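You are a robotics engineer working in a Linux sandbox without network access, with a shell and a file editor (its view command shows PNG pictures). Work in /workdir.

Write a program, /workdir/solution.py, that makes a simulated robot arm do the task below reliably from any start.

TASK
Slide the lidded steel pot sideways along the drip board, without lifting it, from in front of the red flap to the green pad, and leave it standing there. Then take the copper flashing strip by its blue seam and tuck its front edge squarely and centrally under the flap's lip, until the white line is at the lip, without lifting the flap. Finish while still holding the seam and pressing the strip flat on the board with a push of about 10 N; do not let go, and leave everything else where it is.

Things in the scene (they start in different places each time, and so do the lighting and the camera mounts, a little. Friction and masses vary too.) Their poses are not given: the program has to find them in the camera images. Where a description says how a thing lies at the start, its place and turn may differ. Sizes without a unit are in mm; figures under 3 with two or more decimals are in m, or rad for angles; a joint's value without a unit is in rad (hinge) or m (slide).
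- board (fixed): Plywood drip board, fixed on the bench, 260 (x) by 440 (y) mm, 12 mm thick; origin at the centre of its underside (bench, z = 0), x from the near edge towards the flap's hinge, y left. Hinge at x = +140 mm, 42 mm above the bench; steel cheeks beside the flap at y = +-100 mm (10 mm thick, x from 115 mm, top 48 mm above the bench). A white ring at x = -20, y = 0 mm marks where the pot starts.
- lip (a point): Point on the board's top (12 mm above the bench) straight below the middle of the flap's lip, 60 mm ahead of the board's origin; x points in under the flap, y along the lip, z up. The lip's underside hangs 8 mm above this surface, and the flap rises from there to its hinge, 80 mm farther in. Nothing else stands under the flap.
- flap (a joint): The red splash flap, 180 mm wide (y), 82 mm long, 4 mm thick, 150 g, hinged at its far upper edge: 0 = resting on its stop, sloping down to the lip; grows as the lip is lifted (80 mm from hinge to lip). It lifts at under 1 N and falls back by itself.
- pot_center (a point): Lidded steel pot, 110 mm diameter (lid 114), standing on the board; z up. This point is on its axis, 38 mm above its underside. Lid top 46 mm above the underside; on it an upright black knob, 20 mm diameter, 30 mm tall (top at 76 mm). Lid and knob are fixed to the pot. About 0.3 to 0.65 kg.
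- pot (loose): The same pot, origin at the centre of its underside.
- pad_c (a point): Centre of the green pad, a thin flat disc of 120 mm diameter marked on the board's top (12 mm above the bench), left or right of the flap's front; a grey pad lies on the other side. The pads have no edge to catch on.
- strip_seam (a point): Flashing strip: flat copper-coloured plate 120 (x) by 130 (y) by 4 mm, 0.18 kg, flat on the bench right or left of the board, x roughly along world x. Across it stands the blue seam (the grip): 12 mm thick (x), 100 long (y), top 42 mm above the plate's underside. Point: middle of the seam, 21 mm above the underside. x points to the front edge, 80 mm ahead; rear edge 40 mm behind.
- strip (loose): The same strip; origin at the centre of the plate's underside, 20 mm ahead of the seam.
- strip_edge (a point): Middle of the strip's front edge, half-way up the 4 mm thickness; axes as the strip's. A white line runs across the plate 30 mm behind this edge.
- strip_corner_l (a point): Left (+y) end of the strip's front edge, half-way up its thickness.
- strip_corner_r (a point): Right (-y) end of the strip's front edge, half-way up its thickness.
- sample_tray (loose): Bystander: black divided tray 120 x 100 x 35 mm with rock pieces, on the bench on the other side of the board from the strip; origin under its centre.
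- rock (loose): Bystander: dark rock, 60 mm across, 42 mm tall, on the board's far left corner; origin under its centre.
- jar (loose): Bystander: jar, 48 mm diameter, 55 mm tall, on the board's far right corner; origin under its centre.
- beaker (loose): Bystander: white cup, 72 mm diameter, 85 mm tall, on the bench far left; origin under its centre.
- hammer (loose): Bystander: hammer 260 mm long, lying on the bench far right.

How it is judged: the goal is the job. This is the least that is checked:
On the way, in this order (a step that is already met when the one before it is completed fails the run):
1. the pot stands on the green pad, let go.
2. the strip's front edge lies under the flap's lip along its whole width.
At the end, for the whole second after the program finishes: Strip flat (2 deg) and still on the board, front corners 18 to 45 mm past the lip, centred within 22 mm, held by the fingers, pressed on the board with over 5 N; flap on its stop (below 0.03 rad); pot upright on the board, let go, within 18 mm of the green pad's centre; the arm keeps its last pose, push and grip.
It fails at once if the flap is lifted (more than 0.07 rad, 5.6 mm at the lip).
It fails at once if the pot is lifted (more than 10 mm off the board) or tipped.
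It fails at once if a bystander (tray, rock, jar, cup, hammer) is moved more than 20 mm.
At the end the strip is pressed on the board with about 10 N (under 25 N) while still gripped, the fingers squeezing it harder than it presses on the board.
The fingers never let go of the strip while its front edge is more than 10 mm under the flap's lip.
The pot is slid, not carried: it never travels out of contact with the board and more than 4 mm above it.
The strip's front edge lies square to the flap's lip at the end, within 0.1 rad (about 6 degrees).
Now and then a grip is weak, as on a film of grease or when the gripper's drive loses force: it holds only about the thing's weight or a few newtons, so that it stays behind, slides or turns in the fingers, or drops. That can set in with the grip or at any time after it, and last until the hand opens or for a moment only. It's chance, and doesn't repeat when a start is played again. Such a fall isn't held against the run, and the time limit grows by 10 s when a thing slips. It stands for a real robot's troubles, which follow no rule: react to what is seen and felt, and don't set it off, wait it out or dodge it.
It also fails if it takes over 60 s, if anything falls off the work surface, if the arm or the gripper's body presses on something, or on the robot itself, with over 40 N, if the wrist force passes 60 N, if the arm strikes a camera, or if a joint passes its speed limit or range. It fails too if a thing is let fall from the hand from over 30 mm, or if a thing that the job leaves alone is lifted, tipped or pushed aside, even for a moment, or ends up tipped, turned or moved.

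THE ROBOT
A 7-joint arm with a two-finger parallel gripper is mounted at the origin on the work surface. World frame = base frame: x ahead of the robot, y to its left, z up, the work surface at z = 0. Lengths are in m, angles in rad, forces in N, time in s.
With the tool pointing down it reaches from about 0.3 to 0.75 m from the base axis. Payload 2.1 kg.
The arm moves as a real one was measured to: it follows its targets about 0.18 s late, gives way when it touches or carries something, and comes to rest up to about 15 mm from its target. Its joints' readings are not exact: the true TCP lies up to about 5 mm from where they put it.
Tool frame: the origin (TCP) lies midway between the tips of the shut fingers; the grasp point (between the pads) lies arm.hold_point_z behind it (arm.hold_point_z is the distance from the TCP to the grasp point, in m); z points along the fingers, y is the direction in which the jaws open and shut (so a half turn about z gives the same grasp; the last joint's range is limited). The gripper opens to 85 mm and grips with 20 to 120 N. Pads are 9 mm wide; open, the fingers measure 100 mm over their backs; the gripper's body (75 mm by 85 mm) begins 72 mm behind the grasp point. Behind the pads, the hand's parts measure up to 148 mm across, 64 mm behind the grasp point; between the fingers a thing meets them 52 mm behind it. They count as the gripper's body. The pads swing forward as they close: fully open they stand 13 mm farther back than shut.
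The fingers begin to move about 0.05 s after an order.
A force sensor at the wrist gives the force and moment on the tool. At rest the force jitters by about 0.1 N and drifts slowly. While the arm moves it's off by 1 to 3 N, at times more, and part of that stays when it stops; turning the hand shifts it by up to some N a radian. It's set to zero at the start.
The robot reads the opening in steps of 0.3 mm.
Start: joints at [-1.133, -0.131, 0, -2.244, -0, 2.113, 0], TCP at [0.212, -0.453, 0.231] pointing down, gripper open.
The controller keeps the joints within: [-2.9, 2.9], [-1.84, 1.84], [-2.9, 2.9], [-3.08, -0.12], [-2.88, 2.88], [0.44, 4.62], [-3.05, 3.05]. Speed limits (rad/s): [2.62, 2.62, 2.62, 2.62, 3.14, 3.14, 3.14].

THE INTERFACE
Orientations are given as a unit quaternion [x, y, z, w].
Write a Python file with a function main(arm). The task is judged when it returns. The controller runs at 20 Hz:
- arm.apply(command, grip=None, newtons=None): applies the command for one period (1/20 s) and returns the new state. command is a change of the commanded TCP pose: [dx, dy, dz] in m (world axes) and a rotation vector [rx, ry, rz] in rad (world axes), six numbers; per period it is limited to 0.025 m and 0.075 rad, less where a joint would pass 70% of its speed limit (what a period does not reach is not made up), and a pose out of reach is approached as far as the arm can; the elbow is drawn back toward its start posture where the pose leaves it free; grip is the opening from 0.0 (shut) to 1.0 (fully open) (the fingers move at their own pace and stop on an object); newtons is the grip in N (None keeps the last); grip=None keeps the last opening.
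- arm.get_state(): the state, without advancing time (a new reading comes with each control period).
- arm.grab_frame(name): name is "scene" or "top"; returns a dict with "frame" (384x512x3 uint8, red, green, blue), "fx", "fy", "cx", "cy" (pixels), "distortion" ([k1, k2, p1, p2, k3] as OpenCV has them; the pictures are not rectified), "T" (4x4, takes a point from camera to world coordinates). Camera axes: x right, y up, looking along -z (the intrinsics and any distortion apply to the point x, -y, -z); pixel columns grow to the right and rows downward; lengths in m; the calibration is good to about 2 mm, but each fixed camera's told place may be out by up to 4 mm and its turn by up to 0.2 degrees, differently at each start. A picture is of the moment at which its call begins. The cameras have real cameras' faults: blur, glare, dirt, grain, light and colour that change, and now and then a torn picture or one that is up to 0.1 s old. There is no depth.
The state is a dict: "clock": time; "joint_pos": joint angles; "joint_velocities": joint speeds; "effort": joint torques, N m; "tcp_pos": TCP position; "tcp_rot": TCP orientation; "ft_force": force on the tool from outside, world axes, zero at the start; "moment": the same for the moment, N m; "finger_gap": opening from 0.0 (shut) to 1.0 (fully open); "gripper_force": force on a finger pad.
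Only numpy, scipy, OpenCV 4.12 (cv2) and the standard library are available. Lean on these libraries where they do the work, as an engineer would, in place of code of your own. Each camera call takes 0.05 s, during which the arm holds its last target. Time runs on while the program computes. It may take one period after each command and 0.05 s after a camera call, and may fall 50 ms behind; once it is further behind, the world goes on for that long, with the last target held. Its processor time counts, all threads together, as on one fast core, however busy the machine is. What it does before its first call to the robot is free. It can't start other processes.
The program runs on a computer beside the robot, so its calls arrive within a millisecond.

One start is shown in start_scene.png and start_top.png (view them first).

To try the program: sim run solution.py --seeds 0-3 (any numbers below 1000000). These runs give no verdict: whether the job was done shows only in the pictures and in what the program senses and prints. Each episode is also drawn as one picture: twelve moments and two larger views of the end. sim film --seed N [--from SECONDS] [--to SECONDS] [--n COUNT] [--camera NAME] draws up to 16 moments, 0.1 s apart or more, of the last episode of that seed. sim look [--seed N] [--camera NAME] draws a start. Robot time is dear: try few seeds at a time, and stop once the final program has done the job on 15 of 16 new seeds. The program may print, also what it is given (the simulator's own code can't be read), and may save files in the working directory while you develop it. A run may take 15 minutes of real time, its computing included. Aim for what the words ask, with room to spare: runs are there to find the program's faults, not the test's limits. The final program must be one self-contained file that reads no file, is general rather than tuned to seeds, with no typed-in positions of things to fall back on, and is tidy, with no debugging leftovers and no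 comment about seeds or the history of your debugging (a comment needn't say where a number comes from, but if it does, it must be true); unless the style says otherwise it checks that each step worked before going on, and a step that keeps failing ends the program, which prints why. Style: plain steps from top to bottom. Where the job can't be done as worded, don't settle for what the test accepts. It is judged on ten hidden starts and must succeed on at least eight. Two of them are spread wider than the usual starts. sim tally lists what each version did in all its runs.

```bash
cd /workdir; ls -la; sim --help; nproc
```

View /workdir/start_scene.png

View /workdir/start_top.png

```text
total 448
drwxr-xr-x  3 agent agent   4096 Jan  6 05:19 .
drwxr-xr-x 23 root  root    4096 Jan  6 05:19 ..
drwxr-xr-x  2 agent agent   4096 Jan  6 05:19 pics
-rw-r--r--  1 agent agent 231033 Jan  1  1970 start_scene.png
-rw-r--r--  1 agent agent 209622 Jan  1  1970 start_top.png
usage: sim [-h] {run,look,film,tally} ...

positional arguments:
  {run,look,film,tally}

options:
  -h, --help            show this help message and exit
4
```

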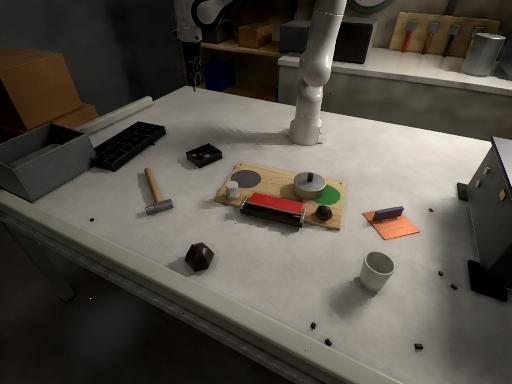

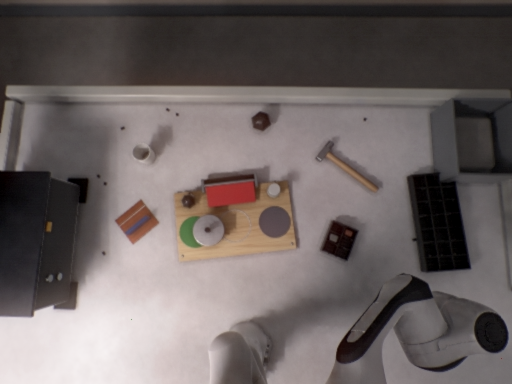

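```bash
cd /workdir; for c in run look film tally; do sim $c --help; done; sim look --seed 1; sim look --seed 1 --camera top; ls pics; python3 -c "import cv2,scipy,numpy;print(cv2.__version__,scipy.__version__,numpy.__version__)"; python3 -c "import matplotlib"
```

```text
usage: sim run [-h] [--seeds SEEDS] [--film] program

positional arguments:
  program

options:
  -h, --help     show this help message and exit
  --seeds SEEDS
  --film
usage: sim look [-h] [--seed SEED] [--camera CAMERA]

options:
  -h, --help       show this help message and exit
  --seed SEED
  --camera CAMERA
usage: sim film [-h] [--seed SEED] [--from START] [--to STOP] [--n N]
                [--camera CAMERA]

options:
  -h, --help       show this help message and exit
  --seed SEED
  --from START
  --to STOP
  --n N
  --camera CAMERA
usage: sim tally [-h] [program]

positional arguments:
  program

options:
  -h, --help  show this help message and exit
picture: /workdir/pics/look_1.png
picture: /workdir/pics/look_2.png
look_1.png
look_2.png
4.12.0 1.16.1 2.3.5
Traceback (most recent call last):
  File "<string>", line 1, in <module>
    import matplotlib
ModuleNotFoundError: No module named 'matplotlib'
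```

```bash
cd /workdir; mkdir -p data; cat > cap.py <<'E'
import numpy as np, pickle, glob, os
def main(arm):
    d={'state':arm.get_state(),'hold':arm.hold_point_z}
    for c in ('top','scene'):
        d[c]=[arm.grab_frame(c) for _ in range(5)]
    n=len(glob.glob('/workdir/data/cap_*.pkl'))
    import hashlib
    h=hashlib.md5(np.array(d['top'][0]['T']).tobytes()).hexdigest()[:6]
    pickle.dump(d,open('data/cap_%s.pkl'%h,'wb'))
    print(h,d['hold'],[a for a in dir(arm) if a[0]!='_'])
    if n==0:
        print(d['state'])
        for c in ('top','scene'): print({k:v for k,v in d[c][0].items() if k!='frame'})
E
time sim run cap.py --seeds 0-7; ls data pics
```

```text
seed 0: ran (1.8 s)
  peaks (forces smoothed over 0.04 s; joint_speed as a share of its limit): {'wrist_N': 0.06, 'joint_speed': 0.0}
  printed:
    3a0ded 0.0187 ['PlanningError', 'apply', 'get_state', 'grab_frame', 'hold_point_z']
seed 1: ran (1.8 s)
  peaks (forces smoothed over 0.04 s; joint_speed as a share of its limit): {'wrist_N': 0.06, 'joint_speed': 0.0}
  printed:
    1e2ef5 0.0187 ['PlanningError', 'apply', 'get_state', 'grab_frame', 'hold_point_z']
    {'clock': 0.0, 'joint_pos': array([-1.13299883e+00, -1.32080379e-01,  3.75764135e-05, -2.24295883e+00,
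            1.86465553e-06,  2.11241778e+00, -2.85751329e-06]), 'joint_velocities': array([-3.49493188e-03, -4.58241593e-05,  4.12435443e-03,  3.48229160e-03,
            2.24127895e-03,  3.11505789e-03,  1.87718828e-03]), 'effort': array([-1.58561773e-02, -2.61072052e+01, -1.01953960e-01,  2.29797799e+01,
            6.96359192e-01,  2.35100217e+00,  1.80778919e-01]), 'tcp_pos': array([ 0.21215519, -0.45318961,  0.23212466]), 'tcp_rot': array([ 8.43795097e-01, -5.36664925e-01,  6.48537791e-04,  4.14466029e-04]), 'ft_force': array([0., 0., 0.]), 'moment': array([ 0.00307487, -0.00703517,  0.00208143]), 'gripper_force': 0.0, 'finger_gap': 0.9984074941451989}
    {'fx': 314.92800000000005, 'fy': 314.112, 'cx': 248.756, 'cy': 193.3, 'distortion': array([-0.05142,  0.05377, -0.00019,  0.00067, -0.01749]), 'T': array([[-1.99109223e-02,  9.82248598e-01, -1.86524118e-01,
             3.29929141e-01],
           [-9.99796634e-01, -2.01585235e-02,  5.69318394e-04,
            -1.53916401e-02],
           [-3.20083863e-03,  1.86497521e-01,  9.82450217e-01,
             1.20631022e+00],
           [ 0.00000000e+00,  0.00000000e+00,  0.00000000e+00,
             1.00000000e+00]])}
    {'fx': 270.992, 'fy': 270.25600000000003, 'cx': 253.12399999999997, 'cy': 185.908, 'distortion': array([ 0.057, -0.05 ,  0.   ,  0.   ,  0.   ]), 'T': array([[-0.39246227, -0.5927985 ,  0.70325195,  1.17329015],
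           [ 0.91974439, -0.25842919,  0.29543968,  0.26401397],
           [ 0.00660463,  0.76276096,  0.64664681,  0.63367482],
           [ 0.        ,  0.        ,  0.        ,  1.        ]])}
seed 2: ran (1.8 s)
  peaks (forces smoothed over 0.04 s; joint_speed as a share of its limit): {'wrist_N': 0.06, 'joint_speed': 0.0}
  printed:
    3b4927 0.0187 ['PlanningError', 'apply', 'get_state', 'grab_frame', 'hold_point_z']
seed 3: ran (1.8 s)
  peaks (forces smoothed over 0.04 s; joint_speed as a share of its limit): {'wrist_N': 0.06, 'joint_speed': 0.0}
  printed:
    885085 0.0187 ['PlanningError', 'apply', 'get_state', 'grab_frame', 'hold_point_z']
seed 4: ran (1.8 s)
  peaks (forces smoothed over 0.04 s; joint_speed as a share of its limit): {'wrist_N': 0.06, 'joint_speed': 0.0}
  printed:
    6573f8 0.0187 ['PlanningError', 'apply', 'get_state', 'grab_frame', 'hold_point_z']
seed 5: ran (1.8 s)
  peaks (forces smoothed over 0.04 s; joint_speed as a share of its limit): {'wrist_N': 0.06, 'joint_speed': 0.0}
  printed:
    26325d 0.0187 ['PlanningError', 'apply', 'get_state', 'grab_frame', 'hold_point_z']
seed 6: ran (1.8 s)
  peaks (forces smoothed over 0.04 s; joint_speed as a share of its limit): {'wrist_N': 0.06, 'joint_speed': 0.0}
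  printed:
    7eb102 0.0187 ['PlanningError', 'apply', 'get_state', 'grab_frame', 'hold_point_z']
seed 7: ran (1.8 s)
  peaks (forces smoothed over 0.04 s; joint_speed as a share of its limit): {'wrist_N': 0.06, 'joint_speed': 0.0}
  printed:
    88b07f 0.0187 ['PlanningError', 'apply', 'get_state', 'grab_frame', 'hold_point_z']
8 run
data:
cap_1e2ef5.pkl
cap_26325d.pkl
cap_3a0ded.pkl
cap_3b4927.pkl
cap_6573f8.pkl
cap_7eb102.pkl
cap_885085.pkl
cap_88b07f.pkl

pics:
look_1.png
look_2.png

real	0m9.210s
user	0m0.018s
sys	0m0.005s
```

```bash
cd /workdir; cat > viz.py <<'E'
import numpy as np,cv2,pickle,sys
def project(cam,P):
    T=np.array(cam['T']);p=(P.reshape(-1,3)-T[:3,3])@T[:3,:3]*[1,-1,-1]
    x=p[:,0]/p[:,2];y=p[:,1]/p[:,2];k1,k2,p1,p2,k3=cam['distortion'];r=x*x+y*y
    f=1+r*(k1+r*(k2+r*k3))
    u=x*f+2*p1*x*y+p2*(r+2*x*x);v=y*f+p1*(r+2*y*y)+2*p2*x*y
    return np.stack([u*cam['fx']+cam['cx'],v*cam['fy']+cam['cy']],-1).reshape(P.shape[:-1]+(2,))
def ortho(cam,img,z,xr=(0.25,0.8),yr=(-0.55,0.55),s=0.001):
    X,Y=np.meshgrid(np.arange(xr[1],xr[0],-s),np.arange(yr[1],yr[0],-s),indexing='ij')
    uv=project(cam,np.stack([X,Y,X*0+z],-1)).astype(np.float32)
    return cv2.remap(img,uv[...,0],uv[...,1],cv2.INTER_CUBIC)
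if __name__=='__main__':
    hs='3a0ded 1e2ef5 3b4927 885085 6573f8 26325d 7eb102 88b07f'.split()
    for c in('top','scene'):
        o=[]
        for h in hs:
            d=pickle.load(open(f'data/cap_{h}.pkl','rb'))
            im=np.median([f['frame'] for f in d[c]],0).astype(np.uint8)
            o.append(ortho(d[c][0],im,0.012,xr=(0.3,0.78),yr=(-.5,.5)))
            print(c,d[c][0]['T'][:3,3])
        cv2.imwrite(f'pics/o_{c}.png',np.vstack([np.hstack(o[i:i+2]) for i in range(0,8,2)])[...,::-1])
E
python3 viz.py
```

View /workdir/pics/o_top.png

View /workdir/pics/o_scene.png

```text
top [ 0.34496161 -0.02520922  1.18366283]
top [ 0.32992914 -0.01539164  1.20631022]
top [0.33960525 0.00252013 1.20938512]
top [ 0.35286769 -0.01440263  1.21071737]
top [ 0.33057507 -0.02820417  1.21057321]
top [ 0.33884396 -0.0028958   1.19765844]
top [ 0.36689495 -0.02939285  1.1986367 ]
top [ 0.32722824 -0.02376173  1.18980863]
scene [1.17136195 0.28601193 0.67013397]
scene [1.17329015 0.26401397 0.63367482]
scene [1.19131117 0.29055739 0.65788616]
scene [1.18988423 0.27466497 0.65901626]
scene [1.18766928 0.30035406 0.65694441]
scene [1.17673922 0.27254283 0.65683973]
scene [1.1725537  0.27852901 0.66295933]
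scene [1.16614614 0.26717945 0.63235634]
```

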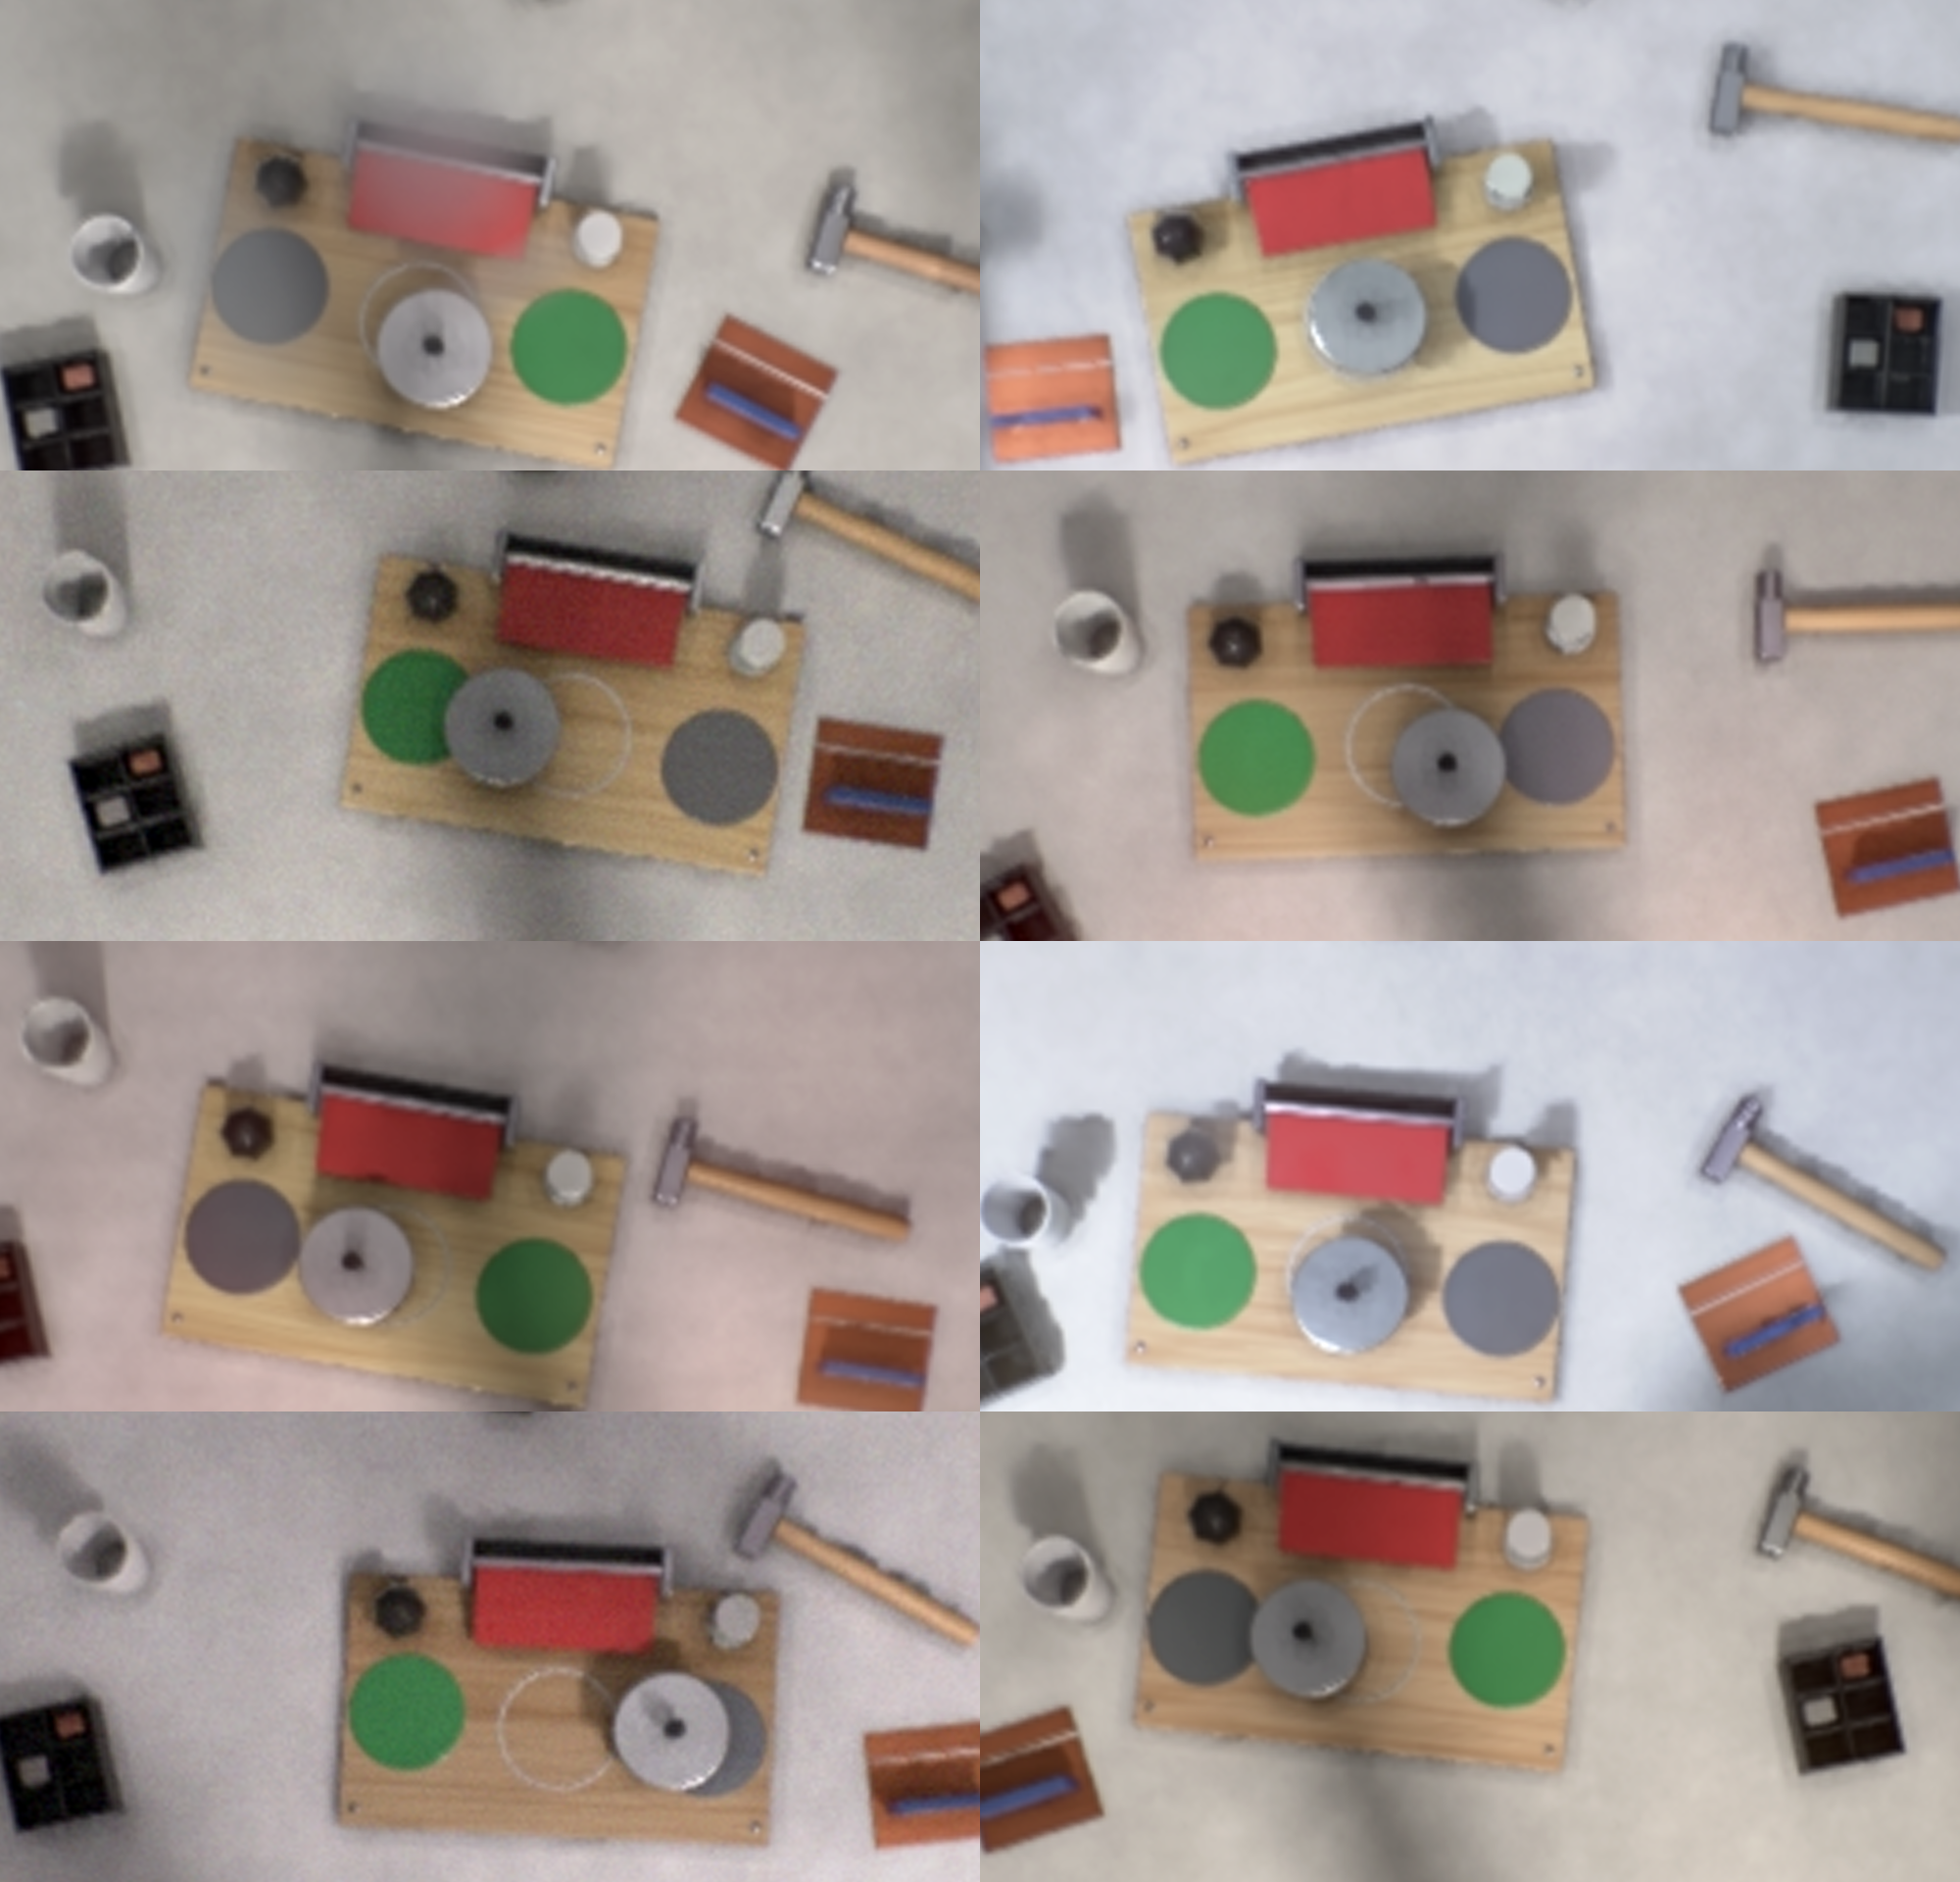

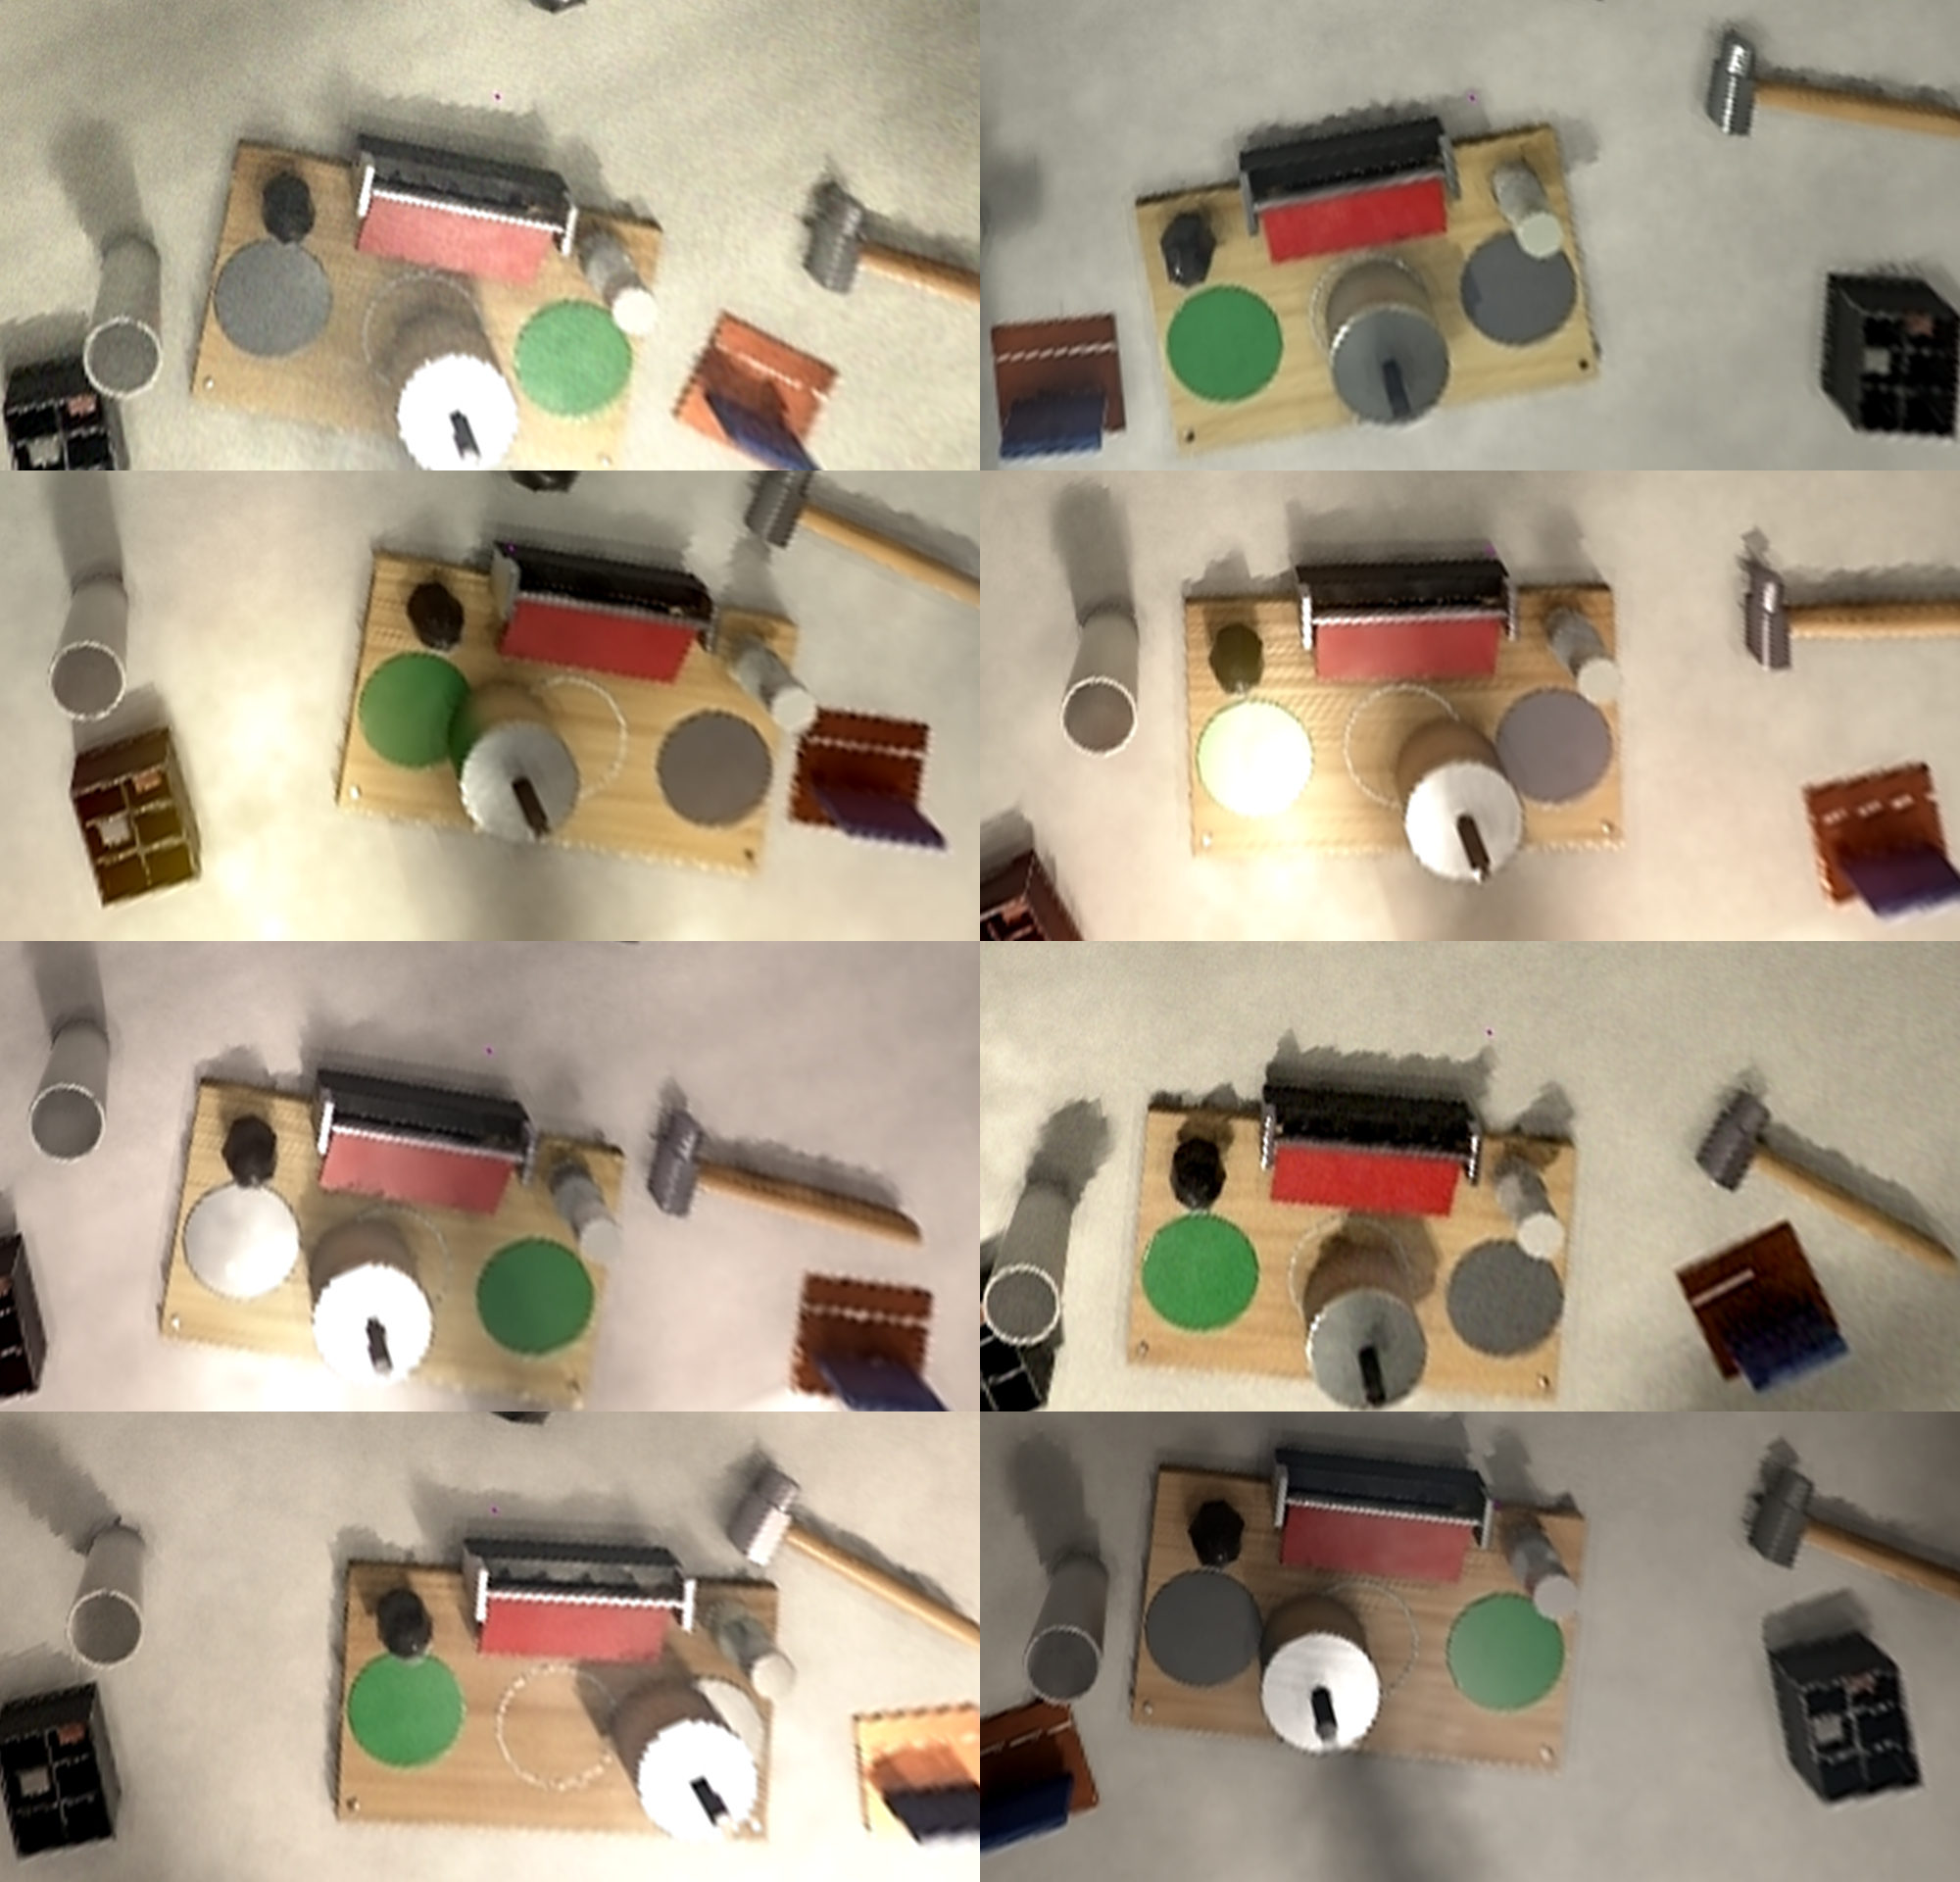

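```bash
cd /workdir; cat > vis.py <<'E'
import cv2
import numpy as np
from scipy.optimize import minimize
from scipy.spatial.transform import Rotation

cv2.setNumThreads(1)

# Geometry (m). A pose is (x, y, yaw); the strip's pose is that of its seam.
BOARD_TOP = 0.012
LIP_X = 0.060
PAD_X, PAD_Y = -0.020, 0.155
LID_RADIUS, LID_TOP, KNOB_TOP = 0.057, 0.058, 0.088
SEAM_TOP = 0.042
EDGE_X, LINE_X = 0.080, 0.050


class Stop(Exception):
    """A step cannot be completed."""


def turn(yaw):
    return np.array([[np.cos(yaw), -np.sin(yaw)], [np.sin(yaw), np.cos(yaw)]])


def to_world(pose, xy):
    return np.asarray(xy) @ turn(pose[2]).T + pose[:2]


def to_local(pose, xy):
    return (np.asarray(xy) - pose[:2]) @ turn(pose[2])


# ---------------------------------------------------------------- vision
# An outline has one row per point: x, y, z, normal x, normal y, 1 if a bright line (else a step).

def segment(a, b, bright=0):
    a, b = np.array(a), np.array(b)
    length = np.linalg.norm((b - a)[:2])
    points = np.linspace(a, b, int(length / 0.005) + 2)[1:-1]
    normal = [(b - a)[1] / length, (a - b)[0] / length, bright]
    return np.hstack([points, np.tile(normal, (len(points), 1))])


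def polyline(*corners):
    return np.vstack([segment(a, b) for a, b in zip(corners, corners[1:])])


def rectangle(x0, x1, half_y, z):
    return polyline((x0, -half_y, z), (x1, -half_y, z), (x1, half_y, z), (x0, half_y, z), (x0, -half_y, z))


def circle(x, y, z, radius, count=64):
    a = np.linspace(0, 2 * np.pi, count, endpoint=False)
    return np.column_stack([x + radius * np.cos(a), y + radius * np.sin(a),
                            np.full(count, z), np.cos(a), np.sin(a), np.zeros(count)])


BOARD = np.vstack([
    polyline((0.13, 0.11, BOARD_TOP), (0.13, 0.22, BOARD_TOP), (-0.13, 0.22, BOARD_TOP),
             (-0.13, -0.22, BOARD_TOP), (0.13, -0.22, BOARD_TOP), (0.13, -0.11, BOARD_TOP))[::2],
    polyline((0.115, 0.09, 0.038), (LIP_X, 0.09, 0.024), (LIP_X, -0.09, 0.024), (0.115, -0.09, 0.038)),
    circle(PAD_X, PAD_Y, BOARD_TOP, 0.06), circle(PAD_X, -PAD_Y, BOARD_TOP, 0.06)])
POT = np.vstack([circle(0, 0, LID_TOP, LID_RADIUS), circle(0, 0, KNOB_TOP - 0.005, 0.0105, 16)])
STRIP = np.vstack([rectangle(-0.04, EDGE_X, 0.065, 0.004),
                   segment((LINE_X, -0.06, 0.004), (LINE_X, 0.06, 0.004), bright=1)])


class View:
    """The median of a few pictures from one camera, sampled at points of the world."""

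    def __init__(self, arm, name, count=3):
        shots = [arm.grab_frame(name) for _ in range(count)]
        self.camera = shots[0]
        self.image = np.sort([s["frame"] for s in shots], axis=0)[count // 2].astype(np.float32)

    def pixels(self, xy, z):
        cam = self.camera
        T = np.asarray(cam["T"])
        points = np.concatenate([xy, np.broadcast_to(z, xy.shape[:-1])[..., None]], axis=-1)
        p = (points - T[:3, 3]) @ T[:3, :3]
        x, y = -p[..., 0] / p[..., 2], p[..., 1] / p[..., 2]
        k1, k2, p1, p2, k3 = cam["distortion"]
        r = x * x + y * y
        radial = 1 + r * (k1 + r * (k2 + r * k3))
        u = cam["fx"] * (x * radial + 2 * p1 * x * y + p2 * (r + 2 * x * x)) + cam["cx"]
        v = cam["fy"] * (y * radial + 2 * p2 * x * y + p1 * (r + 2 * y * y)) + cam["cy"]
        return u.astype(np.float32), v.astype(np.float32)

    def colours(self, xy, z):
        """RGB at a two-dimensional array of points."""
        return cv2.remap(self.image, *self.pixels(xy, z), cv2.INTER_CUBIC, borderMode=cv2.BORDER_REPLICATE)

    def contrast(self, outline, pose, reach=0.003):
        """For each point of the outline, how clearly the picture shows it (0 to 1)."""
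        points = to_world(pose, outline[:, :2])
        step = reach * (1 + outline[:, 5:] / 2) * outline[:, 3:5] @ turn(pose[2]).T
        left, middle, right = np.log(self.colours(np.stack([points - step, points, points + step]),
                                                  outline[:, 2]).clip(0) + 20)
        change = left - right
        grey = change.mean(axis=1, keepdims=True)
        edge = np.linalg.norm(0.5 * grey + 2 * (change - grey), axis=1)
        line = (2 * middle - left - right).mean(axis=1).clip(0)
        strength = np.where(outline[:, 5] > 0, line, edge)
        return strength / (strength + 0.3)

    def fit(self, outline, pose, turning=True, reaches=(0.008, 0.003)):
        """The pose near the given one at which the outline matches best, and the match's quality."""
        pose = np.array(pose, float)
        axes = np.diag([1, 1, 1 / np.abs(outline[:, :2]).max()])[:3 if turning else 2]
        for reach in reaches:
            simplex = np.vstack([np.zeros(len(axes)), reach * np.eye(len(axes))])
            best = minimize(lambda d: -self.contrast(outline, pose + d @ axes, reach).mean(), simplex[0],
                            method="Nelder-Mead", options=dict(initial_simplex=simplex, xatol=2e-4, fatol=1e-3))
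            pose = pose + best.x @ axes
        return pose, -best.fun


def grid(x0, x1, y0, y1, cell):
    return np.stack(np.meshgrid(np.arange(x0, x1, cell), np.arange(y0, y1, cell), indexing="ij"), axis=-1)


def tints(rgb, white):
    """Logarithms of red, green and blue, with the light's colour taken out."""
    return np.moveaxis(np.log((rgb.clip(0) / white) + 0.08), -1, 0)


WORKSPACE = grid(0.15, 0.85, -0.65, 0.65, 0.003)


def bench_tints(top, z):
    rgb = top.colours(WORKSPACE, z)
    return tints(rgb, np.median(rgb[::4, ::4], axis=(0, 1)))


def find_board(top):
    """The board's pose: its outline, at each turn, is matched to the edges in the top view."""
    cell, half = 0.006, 45
    area = grid(0.05, 1.0, -0.6, 0.6, cell)
    picture = cv2.GaussianBlur(np.log(top.colours(area, BOARD_TOP).clip(0) + 20), (0, 0), 0.8)
    picture -= 0.75 * picture.mean(axis=2, keepdims=True)
    gradient = cv2.Sobel(picture, -1, 0, 1) + 1j * cv2.Sobel(picture, -1, 1, 0)
    edges = (gradient ** 2).sum(axis=2)
    edges /= np.abs(edges) + 0.02
    edges = np.dstack([edges.real, edges.imag]).astype(np.float32)
    candidates = []
    for yaw in np.arange(-0.8, 0.81, 0.04):
        rows, cols = np.round(BOARD[:, :2] @ turn(yaw).T / cell).astype(int).T + half
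        angle = 2 * (np.arctan2(BOARD[:, 4], BOARD[:, 3]) + yaw)
        template = np.zeros((2 * half + 1, 2 * half + 1, 2), np.float32)
        template[rows, cols] = np.column_stack([np.cos(angle), np.sin(angle)])
        _, score, _, (col, row) = cv2.minMaxLoc(cv2.matchTemplate(edges, template, cv2.TM_CCORR))
        candidates.append((score, *area[row + half, col + half], yaw))
    return top.fit(BOARD, max(candidates)[1:])


def find_green_pad(top, board):
    """The green pad's centre in the board's frame."""
    pads = np.array([[PAD_X, PAD_Y], [PAD_X, -PAD_Y]])
    rims = to_world(board, pads[:, None] + circle(0, 0, 0, 0.05)[:, :2])
    red, green, blue = np.moveaxis(np.log(top.colours(rims, BOARD_TOP).clip(0) + 20), -1, 0)
    greenness = np.percentile(2 * green - red - blue, 85, axis=1)
    return pads[greenness.argmax()], np.ptp(greenness)


def find_pot(top, board):
    """The pot's centre: a dark knob in the middle of a round lid."""
    area = to_world(board, grid(-0.16, 0.08, -0.25, 0.25, 0.002))
    grey = np.log(top.colours(area, KNOB_TOP - 0.005).mean(axis=2).clip(0) + 20)
    spots = cv2.morphologyEx(cv2.GaussianBlur(grey, (0, 0), 2), cv2.MORPH_BLACKHAT, np.ones((17, 17)))
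    peaks = np.argwhere(spots == cv2.dilate(spots, np.ones((15, 15))))
    fits = []
    for row, col in sorted(peaks, key=lambda p: -spots[tuple(p)])[:3]:
        pose, quality = top.fit(POT, [*area[row, col], 0], turning=False, reaches=(0.004, 0.003))
        fits.append((quality * spots[row, col], pose, quality, spots[row,col]))
    return max(fits, key=lambda f: f[0])[1:]


def find_strip(top):
    """The strip's pose: a blue bar with copper on both sides, then the plate's outline."""
    red, green, blue = bench_tints(top, SEAM_TOP - 0.005)
    copper = cv2.morphologyEx(red - green, cv2.MORPH_CLOSE, np.ones((11, 11)))
    seam = cv2.GaussianBlur((blue - np.maximum(red, green)).clip(0) * copper.clip(0, 0.4), (0, 0), 1)
    _, labels = cv2.connectedComponents((seam > 0.25 * seam.max()).astype(np.uint8))
    label = 1 + np.bincount(labels.ravel(), seam.ravel())[1:].argmax()
    points = WORKSPACE[labels == label]
    across = np.linalg.eigh(np.cov(points.T))[1][:, 0]
    yaw = np.arctan(across[1] / across[0])
    starts = [[*to_world([*points.mean(axis=0), yaw], (0, shift)), yaw] for shift in (-0.02, 0, 0.02)]
    return max((top.fit(STRIP, start) for start in starts), key=lambda f: f[1]), starts[1], seam.max()
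E
cat > tv.py <<'E'
import pickle,glob,time,sys
from vis import *
from viz import ortho
class A:
    def __init__(s,d): s.d=d;s.i=0
    def grab_frame(s,n): s.i+=1;return s.d[n][s.i%len(s.d[n])]
def draw(v,items,box=None,S=4):
    im=cv2.resize(v.image.astype(np.uint8),None,fx=S,fy=S,interpolation=cv2.INTER_CUBIC)
    U=[]
    for o,p in items:
        u,w=v.pixels(to_world(p,o[:,:2]),o[:,2]);U.append(np.c_[u,w])
        for a,b in zip(u,w): cv2.circle(im,(int((a+.5)*S),int((b+.5)*S)),1,(0,255,255),-1)
    U=np.vstack(U);c=((U.min(0)+U.max(0))/2*S).astype(int)
    return cv2.getRectSubPix(im,(940,440),tuple(map(float,c)))
if __name__=='__main__':
  np.set_printoptions(precision=4,suppress=True)
  o=[];o2=[]
  for f in sorted(glob.glob(sys.argv[1] if len(sys.argv)>1 else 'data/cap_*.pkl')):
    a=A(pickle.load(open(f,'rb')));t=time.time()
    top=View(a,'top');sc=View(a,'scene')
    b,q=find_board(top);t1=time.time();pad,g=find_green_pad(top,b);p=find_pot(top,b);s=find_strip(top)
    bs,qs=sc.fit(BOARD,b,reaches=(.012,.006,.003))
    print(f,b,round(q,2),pad,round(g,2),'pot',to_local(b,p[0][:2]),np.round(p[1:],2),'strip',s[0][0],round(s[0][1],2),s[0][0]-s[1],round(s[2],2),'\n   sc',bs-b,round(qs,2),'t',round(t1-t,2),round(time.time()-t,2))
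    for sg in(1,-1): print('   pad',to_local(b,top.fit(circle(0,0,.012,.06),[*to_world(b,(PAD_X,sg*PAD_Y)),0],False)[0][:2]),end='')
    print('  flap',top.fit(BOARD[(BOARD[:,2]>.02)],b)[0]-b,sc.fit(BOARD[(BOARD[:,2]>.02)],bs)[0]-bs)
    o.append(draw(top,[(BOARD,b),(POT,p[0]),(STRIP,s[0][0])]))
    o2.append(draw(sc,[(BOARD,bs),(POT,p[0]+bs-b),(STRIP,s[0][0]+bs-b)]))
  for n,o in(('t',o),('s',o2)): cv2.imwrite(f'pics/fit_{n}.png',np.vstack([np.hstack(o[i:i+2]) for i in range(0,8,2)])[...,::-1])
E
python3 tv.py
```

View /workdir/pics/fit_t.png

```text
data/cap_1e2ef5.pkl [0.4716 0.1106 0.1833] 0.51 [-0.02   0.155] 0.84 pot [-0.0195 -0.007 ] [0.45 0.58] strip [0.3544 0.4278 0.1071] 0.54 [-0.0008  0.0015  0.0028] 0.06 
   sc [ 0.009  -0.0071  0.008 ] 0.52 t 0.12 0.21
   pad [-0.0219  0.1531]   pad [-0.0208 -0.1534]  flap [ 0.0019 -0.0001 -0.0029] [ 0.0014  0.0014 -0.0092]
data/cap_26325d.pkl [ 0.4543  0.122  -0.0889] 0.44 [-0.02   0.155] 0.91 pot [-0.0375 -0.0064] [0.49 0.62] strip [ 0.3815 -0.3056  0.435 ] 0.59 [ 0.0001 -0.0025 -0.0066] 0.12 
   sc [ 0.0036 -0.0014  0.0076] 0.49 t 0.12 0.2
   pad [-0.0251  0.1545]   pad [-0.0252 -0.1561]  flap [ 0.0043  0.0006 -0.0032] [ 0.0031  0.001  -0.003 ]
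data/cap_3a0ded.pkl [ 0.4727  0.0682 -0.1957] 0.43 [-0.02  -0.155] 0.91 pot [-0.0472 -0.0248] [0.53 0.68] strip [ 0.3606 -0.2642 -0.467 ] 0.64 [-0.0004 -0.0011  0.0074] 0.16 
   sc [-0.0101 -0.0032  0.0117] 0.39 t 0.11 0.19
   pad [-0.0154  0.1568]   pad [-0.0171 -0.1546]  flap [-0.0026 -0.0013  0.0088] [-0.0018  0.0037 -0.03  ]
data/cap_3b4927.pkl [ 0.5288 -0.0841 -0.1818] 0.48 [-0.02   0.155] 0.97 pot [-0.0294  0.0682] [0.56 0.83] strip [ 0.4423 -0.3897 -0.1457] 0.64 [ 0.0007 -0.0012 -0.0124] 0.15 
   sc [0.0013 0.0068 0.0128] 0.48 t 0.11 0.18
   pad [-0.019   0.1546]   pad [-0.0239 -0.1566]  flap [ 0.0017 -0.0025  0.0532] [0.0008 0.0002 0.0036]
data/cap_6573f8.pkl [ 0.4684  0.0994 -0.1905] 0.49 [-0.02  -0.155] 0.99 pot [-0.029   0.0265] [0.53 0.78] strip [ 0.3389 -0.383  -0.1397] 0.59 [0.0001 0.0012 0.009 ] 0.08 
   sc [-0.0008  0.0007  0.0168] 0.45 t 0.11 0.18
   pad [-0.0193  0.1525]   pad [-0.0224 -0.1512]  flap [ 0.0002 -0.0019  0.0333] [0.0018 0.0027 0.0078]
data/cap_7eb102.pkl [ 0.4784 -0.0692 -0.0642] 0.48 [-0.02   0.155] 1.02 pot [-0.0208 -0.1115] [0.6  0.86] strip [ 0.3794 -0.4557  0.1119] 0.62 [-0.0018 -0.0004  0.0143] 0.12 
   sc [ 0.0052  0.0022 -0.011 ] 0.43 t 0.11 0.18
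   pad [-0.0142  0.1536]   pad [-0.0217 -0.1523]  flap [-0.0024 -0.001   0.0235] [-0.0024  0.0001  0.0061]
data/cap_885085.pkl [0.5164 0.0655 0.0352] 0.46 [-0.02   0.155] 1.03 pot [-0.0446 -0.0426] [0.53 0.83] strip [ 0.376  -0.4332  0.215 ] 0.64 [-0.001   0.0008  0.0012] 0.14 
   sc [-0.0025  0.0035  0.0018] 0.4 t 0.11 0.18
   pad [-0.0242  0.1536]   pad [-0.0234 -0.153 ]  flap [ 0.0035  0.0014 -0.0153] [ 0.0088  0.0026 -0.0161]
data/cap_88b07f.pkl [ 0.5671  0.1126 -0.0899] 0.49 [-0.02  -0.155] 0.98 pot [-0.0307  0.0431] [0.52 0.8 ] strip [0.3858 0.4495 0.3127] 0.64 [-0.0006  0.0023  0.0027] 0.15 
   sc [-0.0008  0.0029 -0.0095] 0.47 t 0.11 0.18
   pad [-0.0219  0.1564]   pad [-0.0166 -0.1524]  flap [-0.0012 -0.002  -0.0087] [ 0.     -0.     -0.0111]
```

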